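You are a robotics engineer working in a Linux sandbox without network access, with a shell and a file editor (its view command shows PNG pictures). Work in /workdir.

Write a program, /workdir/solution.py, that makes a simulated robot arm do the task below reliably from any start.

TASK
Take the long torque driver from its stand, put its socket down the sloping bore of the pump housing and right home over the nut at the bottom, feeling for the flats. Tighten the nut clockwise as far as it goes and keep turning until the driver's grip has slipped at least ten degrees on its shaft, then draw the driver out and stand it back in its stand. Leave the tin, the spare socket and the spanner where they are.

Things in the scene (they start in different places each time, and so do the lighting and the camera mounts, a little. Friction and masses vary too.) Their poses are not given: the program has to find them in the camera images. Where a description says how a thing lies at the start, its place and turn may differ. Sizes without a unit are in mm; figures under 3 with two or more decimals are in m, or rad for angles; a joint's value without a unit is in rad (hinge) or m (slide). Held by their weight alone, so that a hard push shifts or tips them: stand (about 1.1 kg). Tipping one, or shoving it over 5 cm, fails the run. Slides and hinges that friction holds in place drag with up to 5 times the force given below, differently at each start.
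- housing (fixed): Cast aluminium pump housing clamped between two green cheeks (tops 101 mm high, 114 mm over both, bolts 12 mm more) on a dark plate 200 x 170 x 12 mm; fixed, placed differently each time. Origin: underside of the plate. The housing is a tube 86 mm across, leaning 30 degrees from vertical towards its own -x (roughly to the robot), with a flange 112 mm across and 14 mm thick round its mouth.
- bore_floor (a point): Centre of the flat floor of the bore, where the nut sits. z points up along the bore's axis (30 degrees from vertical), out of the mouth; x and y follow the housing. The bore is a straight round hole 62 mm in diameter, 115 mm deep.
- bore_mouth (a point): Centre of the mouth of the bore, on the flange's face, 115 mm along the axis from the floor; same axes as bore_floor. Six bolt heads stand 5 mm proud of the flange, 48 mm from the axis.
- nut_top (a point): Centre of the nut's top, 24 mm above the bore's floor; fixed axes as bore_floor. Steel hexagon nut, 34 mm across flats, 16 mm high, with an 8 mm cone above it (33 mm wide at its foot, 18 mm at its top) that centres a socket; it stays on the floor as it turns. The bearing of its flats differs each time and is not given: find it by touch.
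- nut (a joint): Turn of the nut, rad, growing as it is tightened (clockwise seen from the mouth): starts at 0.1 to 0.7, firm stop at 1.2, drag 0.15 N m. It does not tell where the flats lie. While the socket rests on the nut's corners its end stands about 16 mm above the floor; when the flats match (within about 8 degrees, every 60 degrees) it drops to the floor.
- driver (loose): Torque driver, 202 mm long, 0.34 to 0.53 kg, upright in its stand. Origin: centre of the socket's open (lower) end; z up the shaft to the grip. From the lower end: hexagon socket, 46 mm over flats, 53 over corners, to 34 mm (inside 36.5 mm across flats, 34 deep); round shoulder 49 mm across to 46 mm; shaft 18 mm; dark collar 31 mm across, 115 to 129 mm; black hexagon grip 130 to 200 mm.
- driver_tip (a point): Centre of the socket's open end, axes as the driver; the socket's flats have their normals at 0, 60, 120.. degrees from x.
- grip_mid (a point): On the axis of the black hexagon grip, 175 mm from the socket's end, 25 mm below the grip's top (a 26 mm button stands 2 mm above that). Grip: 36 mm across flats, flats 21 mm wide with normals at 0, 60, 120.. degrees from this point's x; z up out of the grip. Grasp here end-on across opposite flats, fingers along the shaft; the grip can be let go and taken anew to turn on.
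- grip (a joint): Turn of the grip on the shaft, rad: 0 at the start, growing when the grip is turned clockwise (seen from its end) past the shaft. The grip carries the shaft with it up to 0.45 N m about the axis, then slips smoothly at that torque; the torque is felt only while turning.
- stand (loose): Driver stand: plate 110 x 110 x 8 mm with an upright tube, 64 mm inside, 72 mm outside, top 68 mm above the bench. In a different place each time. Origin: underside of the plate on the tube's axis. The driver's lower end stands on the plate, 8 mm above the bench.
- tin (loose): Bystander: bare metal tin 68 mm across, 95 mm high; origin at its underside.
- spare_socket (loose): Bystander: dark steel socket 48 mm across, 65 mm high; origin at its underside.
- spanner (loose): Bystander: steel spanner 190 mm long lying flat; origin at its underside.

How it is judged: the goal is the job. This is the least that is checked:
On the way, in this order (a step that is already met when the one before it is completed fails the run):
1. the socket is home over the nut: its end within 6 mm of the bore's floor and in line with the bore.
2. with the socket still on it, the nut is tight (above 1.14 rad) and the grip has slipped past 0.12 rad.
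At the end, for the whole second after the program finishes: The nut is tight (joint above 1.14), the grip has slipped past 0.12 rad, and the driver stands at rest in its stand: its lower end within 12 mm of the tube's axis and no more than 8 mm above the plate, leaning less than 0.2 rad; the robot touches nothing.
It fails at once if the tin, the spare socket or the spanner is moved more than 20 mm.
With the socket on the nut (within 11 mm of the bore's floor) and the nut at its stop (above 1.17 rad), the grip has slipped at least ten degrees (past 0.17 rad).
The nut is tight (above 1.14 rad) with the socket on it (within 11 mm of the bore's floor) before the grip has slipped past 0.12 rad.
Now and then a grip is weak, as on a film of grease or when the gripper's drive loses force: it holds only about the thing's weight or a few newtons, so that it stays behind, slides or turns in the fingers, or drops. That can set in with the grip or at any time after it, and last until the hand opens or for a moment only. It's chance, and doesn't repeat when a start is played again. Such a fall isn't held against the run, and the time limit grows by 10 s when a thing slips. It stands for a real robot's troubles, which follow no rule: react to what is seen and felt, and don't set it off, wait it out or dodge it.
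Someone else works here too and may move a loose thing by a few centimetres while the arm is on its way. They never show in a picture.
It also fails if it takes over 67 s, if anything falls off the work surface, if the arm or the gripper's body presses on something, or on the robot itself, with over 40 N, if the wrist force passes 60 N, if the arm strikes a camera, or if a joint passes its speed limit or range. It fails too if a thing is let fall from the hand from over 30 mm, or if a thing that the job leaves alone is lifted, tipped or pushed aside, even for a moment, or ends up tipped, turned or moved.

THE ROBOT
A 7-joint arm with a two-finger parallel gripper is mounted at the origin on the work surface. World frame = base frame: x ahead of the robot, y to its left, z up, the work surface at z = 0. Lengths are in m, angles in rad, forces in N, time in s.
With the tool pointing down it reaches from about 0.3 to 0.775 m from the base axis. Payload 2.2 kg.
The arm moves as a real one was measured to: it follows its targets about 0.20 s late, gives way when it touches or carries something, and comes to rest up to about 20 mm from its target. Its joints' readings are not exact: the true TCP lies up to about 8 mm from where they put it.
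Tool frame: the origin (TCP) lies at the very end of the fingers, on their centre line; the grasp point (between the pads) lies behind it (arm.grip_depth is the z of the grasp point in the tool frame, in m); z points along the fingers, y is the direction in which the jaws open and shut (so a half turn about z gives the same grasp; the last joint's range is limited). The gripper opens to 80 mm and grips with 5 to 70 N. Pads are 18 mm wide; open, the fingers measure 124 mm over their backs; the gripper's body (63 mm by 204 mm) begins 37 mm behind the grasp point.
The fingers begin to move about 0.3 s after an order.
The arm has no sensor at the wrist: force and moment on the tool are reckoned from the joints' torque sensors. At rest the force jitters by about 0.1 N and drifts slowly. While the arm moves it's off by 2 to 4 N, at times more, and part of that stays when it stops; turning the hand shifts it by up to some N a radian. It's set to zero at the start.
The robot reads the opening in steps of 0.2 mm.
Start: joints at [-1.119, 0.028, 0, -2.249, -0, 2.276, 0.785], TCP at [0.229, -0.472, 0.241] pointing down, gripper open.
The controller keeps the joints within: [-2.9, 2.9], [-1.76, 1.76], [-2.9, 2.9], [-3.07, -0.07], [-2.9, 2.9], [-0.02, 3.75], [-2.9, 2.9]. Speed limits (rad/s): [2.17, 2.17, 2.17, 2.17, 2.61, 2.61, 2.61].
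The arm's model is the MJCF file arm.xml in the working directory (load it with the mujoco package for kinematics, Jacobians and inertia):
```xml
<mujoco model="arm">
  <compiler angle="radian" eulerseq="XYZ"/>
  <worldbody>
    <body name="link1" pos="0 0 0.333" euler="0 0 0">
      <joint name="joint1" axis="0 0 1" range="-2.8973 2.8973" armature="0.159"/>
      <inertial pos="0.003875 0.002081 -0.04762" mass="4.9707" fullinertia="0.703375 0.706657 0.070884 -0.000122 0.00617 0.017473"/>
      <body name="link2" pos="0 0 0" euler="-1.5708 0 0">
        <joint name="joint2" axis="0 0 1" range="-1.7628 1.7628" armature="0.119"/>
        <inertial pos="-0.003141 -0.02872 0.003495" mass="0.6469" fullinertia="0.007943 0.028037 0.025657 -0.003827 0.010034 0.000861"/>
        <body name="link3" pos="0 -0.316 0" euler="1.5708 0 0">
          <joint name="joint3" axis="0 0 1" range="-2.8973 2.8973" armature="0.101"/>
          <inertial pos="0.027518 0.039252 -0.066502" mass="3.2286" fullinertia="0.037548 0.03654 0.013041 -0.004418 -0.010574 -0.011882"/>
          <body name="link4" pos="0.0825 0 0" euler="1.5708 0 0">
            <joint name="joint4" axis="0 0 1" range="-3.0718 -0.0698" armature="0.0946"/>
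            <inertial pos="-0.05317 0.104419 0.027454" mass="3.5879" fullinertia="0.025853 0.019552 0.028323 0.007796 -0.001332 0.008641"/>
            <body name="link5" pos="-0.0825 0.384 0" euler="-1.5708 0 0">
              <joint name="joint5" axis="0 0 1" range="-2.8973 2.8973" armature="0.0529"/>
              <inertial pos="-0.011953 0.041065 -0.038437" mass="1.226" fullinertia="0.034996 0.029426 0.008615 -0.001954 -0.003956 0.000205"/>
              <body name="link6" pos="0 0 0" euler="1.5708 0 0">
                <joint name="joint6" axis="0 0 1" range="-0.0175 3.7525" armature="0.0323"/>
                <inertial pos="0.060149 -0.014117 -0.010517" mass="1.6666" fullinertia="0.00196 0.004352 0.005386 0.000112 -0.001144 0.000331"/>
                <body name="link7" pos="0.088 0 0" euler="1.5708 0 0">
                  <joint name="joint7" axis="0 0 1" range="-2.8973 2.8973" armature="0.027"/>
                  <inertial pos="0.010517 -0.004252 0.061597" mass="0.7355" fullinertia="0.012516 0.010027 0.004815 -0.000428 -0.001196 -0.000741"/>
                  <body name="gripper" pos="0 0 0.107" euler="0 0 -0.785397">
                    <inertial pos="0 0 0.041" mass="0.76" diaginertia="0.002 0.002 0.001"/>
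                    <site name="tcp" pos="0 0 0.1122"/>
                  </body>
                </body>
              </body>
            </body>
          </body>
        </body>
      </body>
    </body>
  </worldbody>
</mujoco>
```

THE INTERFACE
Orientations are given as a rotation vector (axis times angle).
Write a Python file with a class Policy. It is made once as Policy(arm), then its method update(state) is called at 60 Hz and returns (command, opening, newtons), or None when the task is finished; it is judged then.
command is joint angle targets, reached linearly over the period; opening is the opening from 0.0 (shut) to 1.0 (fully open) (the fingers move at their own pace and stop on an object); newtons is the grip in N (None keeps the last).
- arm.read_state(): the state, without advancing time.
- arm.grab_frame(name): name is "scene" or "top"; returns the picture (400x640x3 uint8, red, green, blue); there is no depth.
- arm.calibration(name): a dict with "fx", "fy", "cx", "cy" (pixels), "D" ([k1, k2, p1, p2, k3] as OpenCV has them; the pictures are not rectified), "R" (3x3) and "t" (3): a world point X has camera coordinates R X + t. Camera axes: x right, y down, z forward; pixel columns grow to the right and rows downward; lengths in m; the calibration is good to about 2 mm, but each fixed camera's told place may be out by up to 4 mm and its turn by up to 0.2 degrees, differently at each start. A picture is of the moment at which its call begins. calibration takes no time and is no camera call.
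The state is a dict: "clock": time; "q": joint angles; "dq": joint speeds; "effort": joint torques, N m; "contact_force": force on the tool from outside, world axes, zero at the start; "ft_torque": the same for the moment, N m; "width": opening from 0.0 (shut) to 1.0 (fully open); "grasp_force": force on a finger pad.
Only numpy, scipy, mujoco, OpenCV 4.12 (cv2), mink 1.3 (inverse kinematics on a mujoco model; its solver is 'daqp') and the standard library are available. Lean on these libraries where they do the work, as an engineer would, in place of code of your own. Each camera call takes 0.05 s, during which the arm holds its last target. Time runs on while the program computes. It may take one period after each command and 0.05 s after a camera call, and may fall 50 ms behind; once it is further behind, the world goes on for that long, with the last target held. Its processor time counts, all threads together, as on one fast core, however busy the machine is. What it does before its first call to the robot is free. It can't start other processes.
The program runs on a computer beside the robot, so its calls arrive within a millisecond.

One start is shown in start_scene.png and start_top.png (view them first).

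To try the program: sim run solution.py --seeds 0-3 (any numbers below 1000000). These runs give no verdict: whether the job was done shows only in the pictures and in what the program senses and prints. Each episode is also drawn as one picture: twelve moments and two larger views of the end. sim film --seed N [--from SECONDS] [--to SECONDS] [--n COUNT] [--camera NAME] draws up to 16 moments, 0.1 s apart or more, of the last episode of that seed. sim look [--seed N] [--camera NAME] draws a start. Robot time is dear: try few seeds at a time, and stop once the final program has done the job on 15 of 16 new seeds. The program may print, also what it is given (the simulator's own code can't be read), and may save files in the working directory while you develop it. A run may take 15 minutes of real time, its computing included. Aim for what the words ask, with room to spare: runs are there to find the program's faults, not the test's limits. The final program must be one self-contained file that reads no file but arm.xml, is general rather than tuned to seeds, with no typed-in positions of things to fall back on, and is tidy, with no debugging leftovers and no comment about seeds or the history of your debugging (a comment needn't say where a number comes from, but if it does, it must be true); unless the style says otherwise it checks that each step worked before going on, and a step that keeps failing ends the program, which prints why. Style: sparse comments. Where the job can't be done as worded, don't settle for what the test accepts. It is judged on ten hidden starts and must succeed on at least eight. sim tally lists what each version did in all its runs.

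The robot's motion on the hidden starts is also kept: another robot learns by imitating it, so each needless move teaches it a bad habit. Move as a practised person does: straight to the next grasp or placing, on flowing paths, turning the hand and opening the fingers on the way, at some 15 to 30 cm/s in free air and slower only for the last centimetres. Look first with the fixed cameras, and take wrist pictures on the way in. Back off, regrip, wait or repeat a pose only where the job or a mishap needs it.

View /workdir/start_scene.png

View /workdir/start_top.png

```bash
cd /workdir; ls -la; cat arm.xml | head -5; sim --help; nproc; python -V
```

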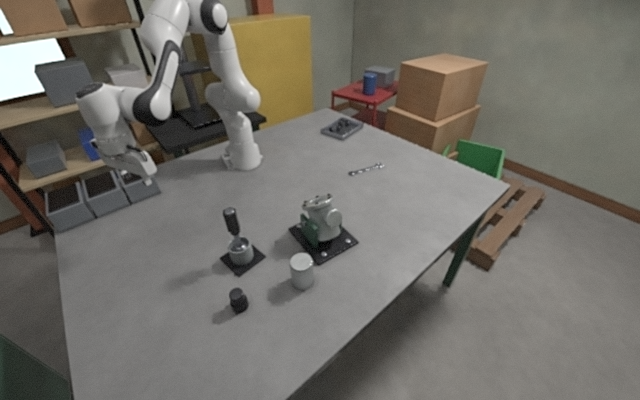

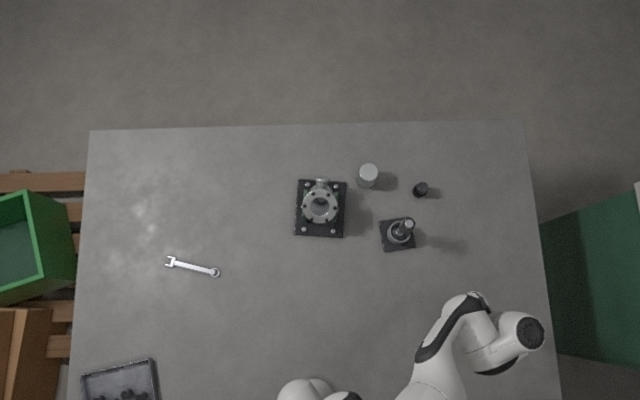

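```text
total 640
drwxr-xr-x  3 agent agent   4096 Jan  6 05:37 .
drwxr-xr-x 23 root  root    4096 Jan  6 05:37 ..
-rw-r--r--  1 agent agent   2541 Jan  1  1970 arm.xml
drwxr-xr-x  2 agent agent   4096 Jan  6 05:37 pics
-rw-r--r--  1 agent agent 338655 Jan  1  1970 start_scene.png
-rw-r--r--  1 agent agent 296950 Jan  1  1970 start_top.png
<mujoco model="arm">
  <compiler angle="radian" eulerseq="XYZ"/>
  <worldbody>
    <body name="link1" pos="0 0 0.333" euler="0 0 0">
      <joint name="joint1" axis="0 0 1" range="-2.8973 2.8973" armature="0.159"/>
usage: sim [-h] {run,look,film,tally} ...

positional arguments:
  {run,look,film,tally}

options:
  -h, --help            show this help message and exit
4
Python 3.13.15
```

```bash
cd /workdir; for c in run look film tally; do sim $c --help; done; ls pics; sim tally
```

```bash
cd /workdir; python -c "
import cv2,numpy as np
a=cv2.imread('start_scene.png')[180:320,200:380];b=cv2.imread('start_top.png')[140:280,270:450]
cv2.imwrite('z.png',np.hstack([cv2.resize(x,None,fx=5,fy=5,interpolation=cv2.INTER_CUBIC) for x in (a,b)]))"; pip list 2>/dev/null
```

View /workdir/z.png

```text
usage: sim run [-h] [--seeds SEEDS] [--film] program

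positional arguments:
  program

options:
  -h, --help     show this help message and exit
  --seeds SEEDS
  --film
usage: sim look [-h] [--seed SEED] [--camera CAMERA]

options:
  -h, --help       show this help message and exit
  --seed SEED
  --camera CAMERA
usage: sim film [-h] [--seed SEED] [--from START] [--to STOP] [--n N]
                [--camera CAMERA]

options:
  -h, --help       show this help message and exit
  --seed SEED
  --from START
  --to STOP
  --n N
  --camera CAMERA
usage: sim tally [-h] [program]

positional arguments:
  program

options:
  -h, --help  show this help message and exit
no runs yet
```

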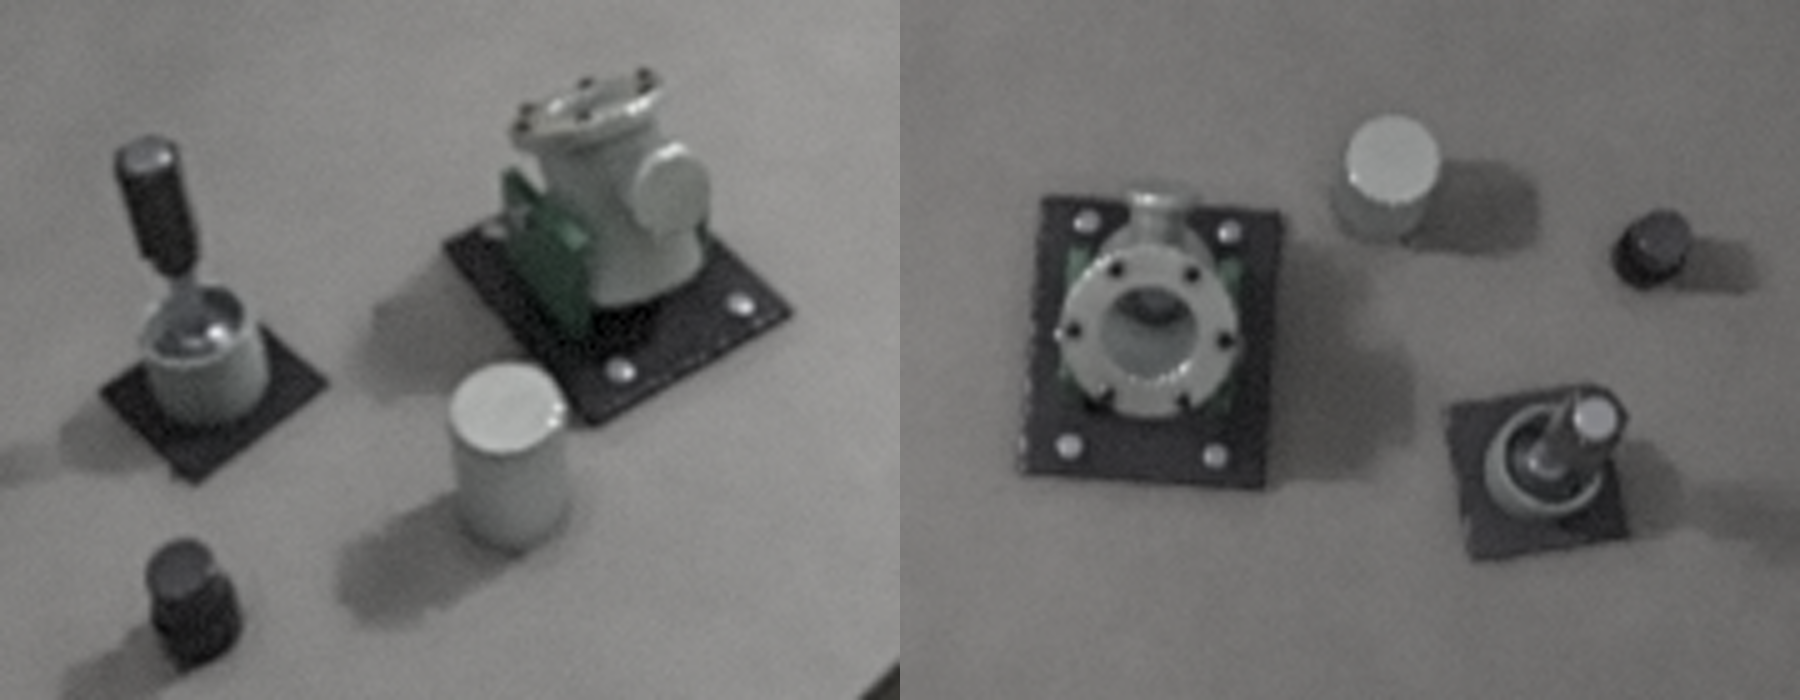

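```bash
cd /workdir; mkdir -p data; cat > grab.py <<'E'
import numpy as np, pickle, time, os
class Policy:
    def __init__(s, arm):
        d={}
        for n in ('scene','top'):
            d[n]=([arm.grab_frame(n) for _ in range(2)],arm.calibration(n))
        st=arm.read_state()
        f='data/g_%d.pkl'%time.time_ns()
        pickle.dump(d,open(f,'wb'))
        print('FILE',f); print(st); print({n:d[n][1] for n in d})
    def update(s,st): return None
E
time sim run grab.py --seeds 0-11 > g.log; head -40 g.log; ls data pics; sim look --seed 20
```

```text
seed 0: ran (1.5 s)
  peaks (forces smoothed over 0.04 s; joint_speed as a share of its limit): {'wrist_N': 0.05, 'joint_speed': 0.0}
  printed:
    FILE data/g_1799215838680656863.pkl
    {'clock': 0.2, 'q': array([-1.11909708e+00,  3.41471789e-02,  1.31071110e-04, -2.25093744e+00,
            1.62620092e-06,  2.27588198e+00,  7.85401904e-01]), 'dq': array([-0.00012689,  0.00107536, -0.00026934,  0.00176798,  0.0001169 ,
            0.0003252 ,  0.00012455]), 'effort': array([ 2.10665226e-02, -3.04731674e+01,  5.48421513e-02,  2.17486774e+01,
            4.77380223e-01,  2.58100925e+00,  4.34026381e-02]), 'contact_force': array([-0.0841495 , -0.06311074, -0.02764249]), 'ft_torque': array([-0.01115657, -0.00057768,  0.00974017]), 'grasp_force': 0.0, 'width': 1.0002981366459627}
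    {'scene': {'fx': 278.5994652490822, 'fy': 278.5994652490822, 'cx': 321.7052102593723, 'cy': 194.7462681813455, 'D': array([-0.03710918,  0.        ,  0.        ,  0.        ,  0.        ]), 'R': array([[ 0.64839311,  0.7613024 ,  0.00224225],
           [ 0.50183438, -0.42518845, -0.75324434],
           [-0.57249335,  0.48952368, -0.65773698]]), 't': array([-0.37176637, -0.21030938,  1.36868304])}, 'top': {'fx': 433.2449672190799, 'fy': 433.2449672190799, 'cx': 318.66694876442347, 'cy': 207.81242972431912, 'D': array([-0.01572309,  0.        ,  0.        ,  0.        ,  0.        ]), 'R': array([[-0.02107294, -0.99977573, -0.00210137],
           [-0.97769206,  0.02104672, -0.20898628],
           [ 0.20898364, -0.00234947, -0.97791631]]), 't': array([-0.01438085,  0.61250421,  1.3679037 ])}}
seed 1: ran (1.5 s)
  peaks (forces smoothed over 0.04 s; joint_speed as a share of its limit): {'wrist_N': 0.05, 'joint_speed': 0.0}
  printed:
    FILE data/g_1799215838596311778.pkl
    {'clock': 0.2, 'q': array([-1.11910050e+00,  3.41498122e-02,  1.32849192e-04, -2.25093760e+00,
           -2.16058498e-06,  2.27588179e+00,  7.85399622e-01]), 'dq': array([ 1.31365600e-04,  4.62440737e-04, -9.86706505e-05,  1.23949067e-03,
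            2.27335771e-04, -1.36542174e-04,  1.24555991e-04]), 'effort': array([-6.35565024e-04, -3.05259772e+01,  3.42077403e-02,  2.18094954e+01,
            4.71211918e-01,  2.59182717e+00,  4.84697496e-02]), 'contact_force': array([-0.0199387 , -0.0168024 , -0.08265724]), 'ft_torque': array([ 0.00337051, -0.01754742,  0.01784371]), 'grasp_force': 0.0, 'width': 1.0002981366459627}
    {'scene': {'fx': 278.5994652490822, 'fy': 278.5994652490822, 'cx': 321.7052102593723, 'cy': 194.7462681813455, 'D': array([-0.03710918,  0.        ,  0.        ,  0.        ,  0.        ]), 'R': array([[ 0.66782446,  0.74428392,  0.00720654],
           [ 0.468851  , -0.41312724, -0.78070777],
           [-0.57809102,  0.52475454, -0.62485474]]), 't': array([-0.39017329, -0.18534733,  1.35724959])}, 'top': {'fx': 433.2449672190799, 'fy': 433.2449672190799, 'cx': 318.66694876442347, 'cy': 207.81242972431912, 'D': array([-0.01572309,  0.        ,  0.        ,  0.        ,  0.        ]), 'R': array([[-3.69090666e-02, -9.99284244e-01, -8.28974244e-03],
           [-9.75879712e-01,  3.78282339e-02, -2.15006540e-01],
           [ 2.15166234e-01,  1.54100752e-04, -9.76577425e-01]]), 't': array([0.009096  , 0.61099301, 1.38941834])}}
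seed 2: ran (1.5 s)
  peaks (forces smoothed over 0.04 s; joint_speed as a share of its limit): {'wrist_N': 0.05, 'joint_speed': 0.0}
  printed:
    FILE data/g_1799215838612594717.pkl
    {'clock': 0.2, 'q': array([-1.11909799e+00,  3.41459177e-02,  1.31465126e-04, -2.25093956e+00,
            1.03339558e-06,  2.27588232e+00,  7.85400336e-01]), 'dq': array([ 0.0005566 ,  0.00093362, -0.00053755,  0.00089816,  0.00045442,
            0.00016615,  0.00010892]), 'effort': array([ 9.24022374e-03, -3.05288910e+01,  4.11099368e-02,  2.17848141e+01,
            4.72667137e-01,  2.58833050e+00,  4.36801417e-02]), 'contact_force': array([-0.03122968, -0.12992979, -0.12839107]), 'ft_torque': array([ 0.00939222, -0.0082187 ,  0.02316535]), 'grasp_force': 0.0, 'width': 1.0002981366459627}
    {'scene': {'fx': 278.5994652490822, 'fy': 278.5994652490822, 'cx': 321.7052102593723, 'cy': 194.7462681813455, 'D': array([-0.03710918,  0.        ,  0.        ,  0.        ,  0.        ]), 'R': array([[ 0.64188526,  0.76656874, -0.01885972],
           [ 0.49398498, -0.432199  , -0.75444209],
           [-0.58648287,  0.47494884, -0.65609561]]), 't': array([-0.3627517 , -0.22101899,  1.37783623])}, 'top': {'fx': 433.2449672190799, 'fy': 433.2449672190799, 'cx': 318.66694876442347, 'cy': 207.81242972431912, 'D': array([-0.01572309,  0.        ,  0.        ,  0.        ,  0.        ]), 'R': array([[-0.0850373 , -0.99637333,  0.00297313],
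           [-0.97370761,  0.08246921, -0.21234952],
           [ 0.21133421, -0.02095259, -0.97718926]]), 't': array([0.02535988, 0.61562509, 1.39250415])}}
seed 3: ran (1.5 s)
data:
g_1799215838596311778.pkl
g_1799215838612594717.pkl
g_1799215838634612116.pkl
g_1799215838680656863.pkl
g_1799215841489579326.pkl
g_1799215841508263245.pkl
g_1799215841508921434.pkl
g_1799215841676232335.pkl
g_1799215844330337866.pkl
g_1799215844372651294.pkl
g_1799215844465425048.pkl
g_1799215844594533081.pkl

pics:
picture: /workdir/pics/look_1.png

real	0m9.178s
user	0m0.020s
sys	0m0.008s
```

```bash
cd /workdir; cat > ren.py <<'E'
import re,os,sys
for s,f in re.findall(r'seed (\d+):.*?FILE (\S+)',open(sys.argv[1]).read(),re.S):
    if os.path.exists(f): os.rename(f,f'data/s{s}.pkl')
E
python ren.py g.log; python -c "
import cv2,numpy as np,pickle
D=[pickle.load(open(f'data/s{i}.pkl','rb')) for i in range(12)]
for n in ('scene','top'):
  I=[d[n][0][0][...,::-1] for d in D]
  cv2.imwrite(n+'_all.png',np.vstack([np.hstack(I[i:i+3]) for i in range(0,12,3)]))
  print([round(float(np.std(d[n][0][0].astype(float)-d[n][0][1])/1.414),1) for d in D])
"
```

View /workdir/top_all.png

View /workdir/scene_all.png

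```text
[2.1, 2.0, 2.1, 2.1, 2.0, 2.1, 2.6, 2.0, 1.9, 2.0, 2.0, 2.0]
[1.8, 1.6, 1.8, 1.8, 1.7, 1.7, 1.6, 1.8, 1.8, 1.8, 1.7, 1.7]
```

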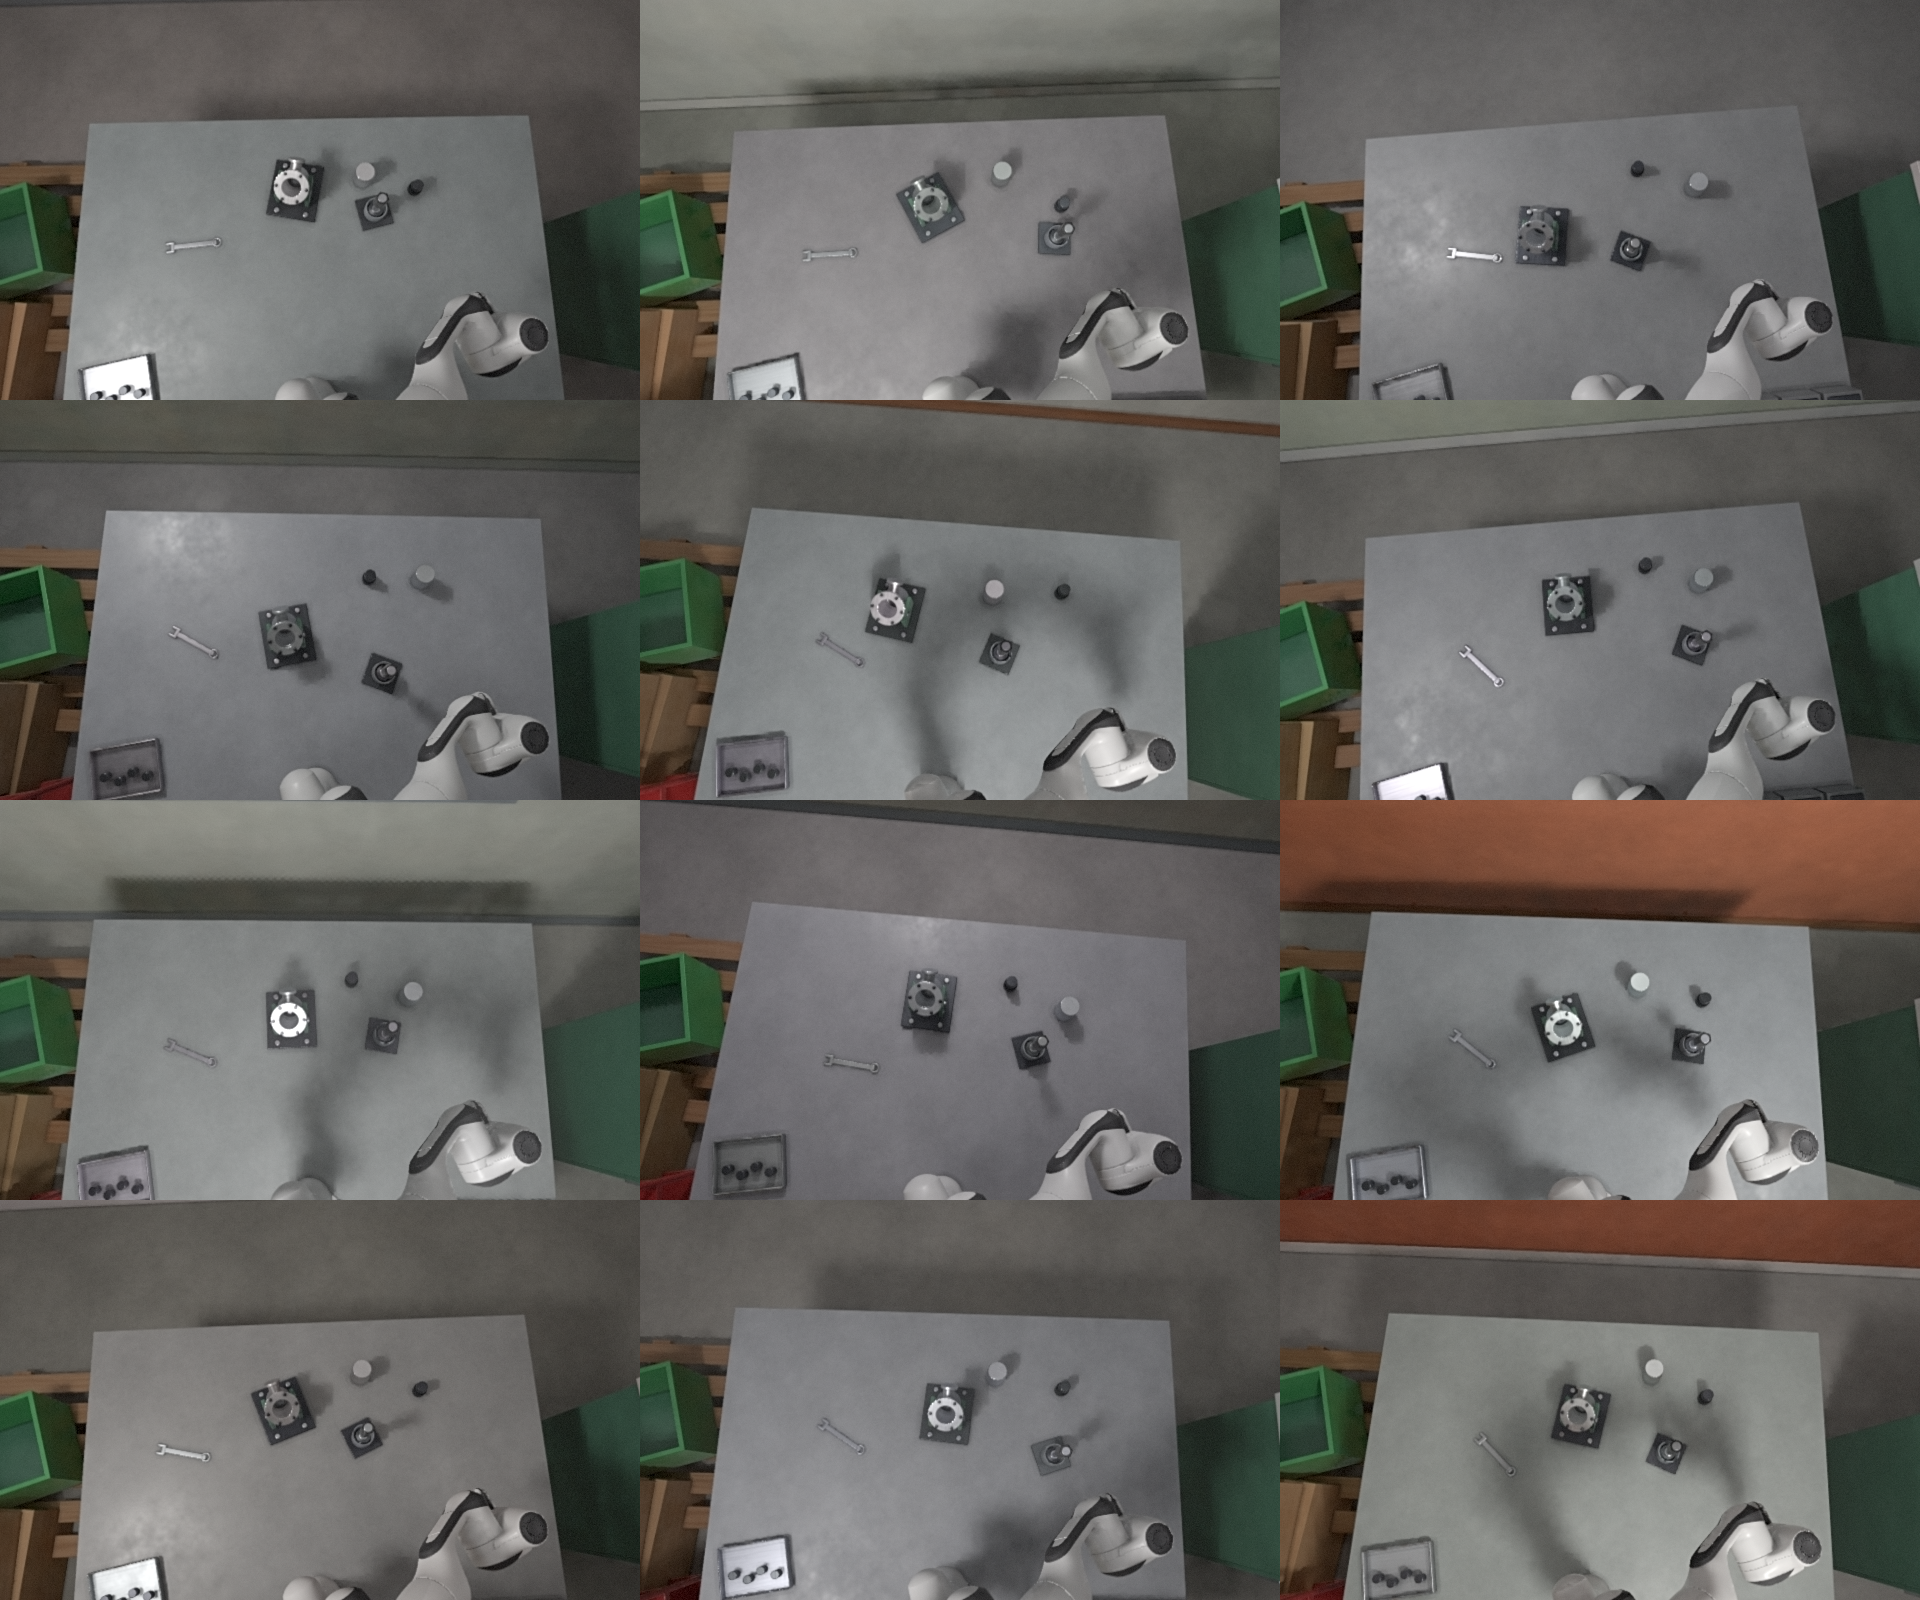

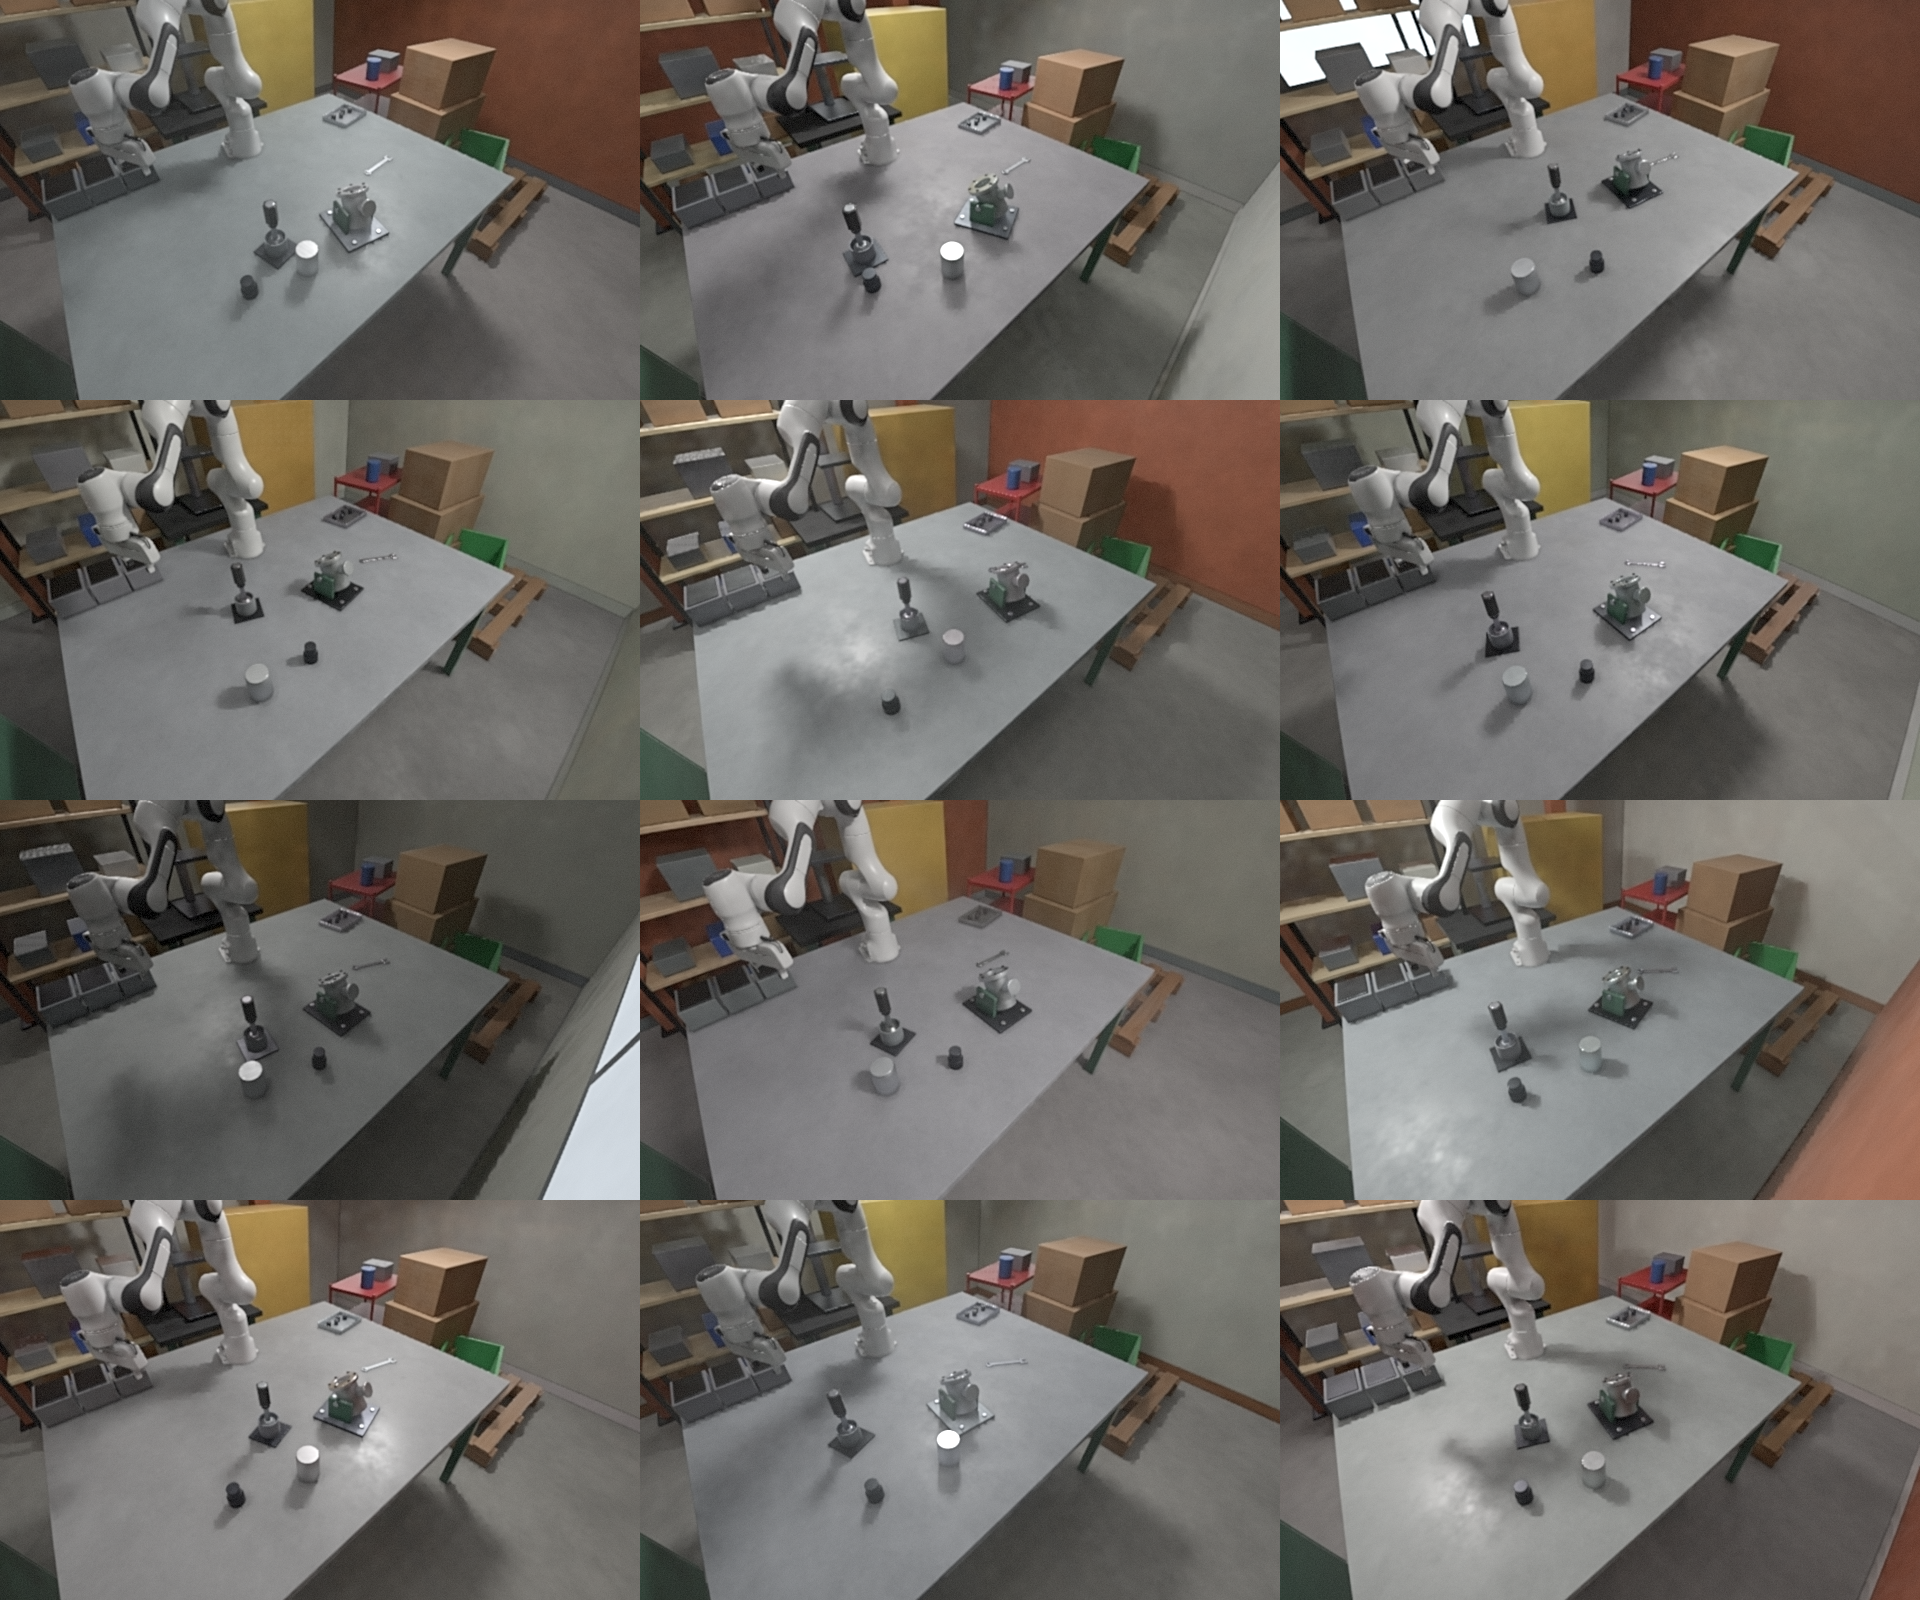

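```bash
cd /workdir; cat > zz.py <<'E'
import cv2,numpy as np,pickle
D=[pickle.load(open(f'data/s{i}.pkl','rb')) for i in range(12)]
T=[(375,210),(416,237),(351,249),(383,272),(361,252),(414,243),(385,234),(392,249),(411,244),(362,237),(412,255),(388,252)]
S=[(273,232),(220,238),(278,193),(243,193),(268,208),(217,222),(253,230),(248,220),(225,235),(267,213),(205,222),(248,214)]
H=[(295,190),(290,206),(262,235),(287,236),(255,210),(287,204),(290,218),(289,201),(283,226),(283,209),(307,213),(301,215)]
for nm,n,P,r,k in(('a','top',T,26,9),('b','scene',S,39,6),('c','top',H,39,6)):
  I=[cv2.resize(np.clip(255*(np.mean(d[n][0],0)/255)**.7,0,255).astype('u1')[y-r:y+r,x-r:x+r,::-1],None,fx=k,fy=k,interpolation=cv2.INTER_CUBIC) for d,(x,y) in zip(D,P)]
  cv2.imwrite(nm+'.png',np.vstack([np.hstack(I[i:i+4]) for i in range(0,12,4)]))
E
python zz.py
```

View /workdir/a.png

View /workdir/b.png

View /workdir/c.png

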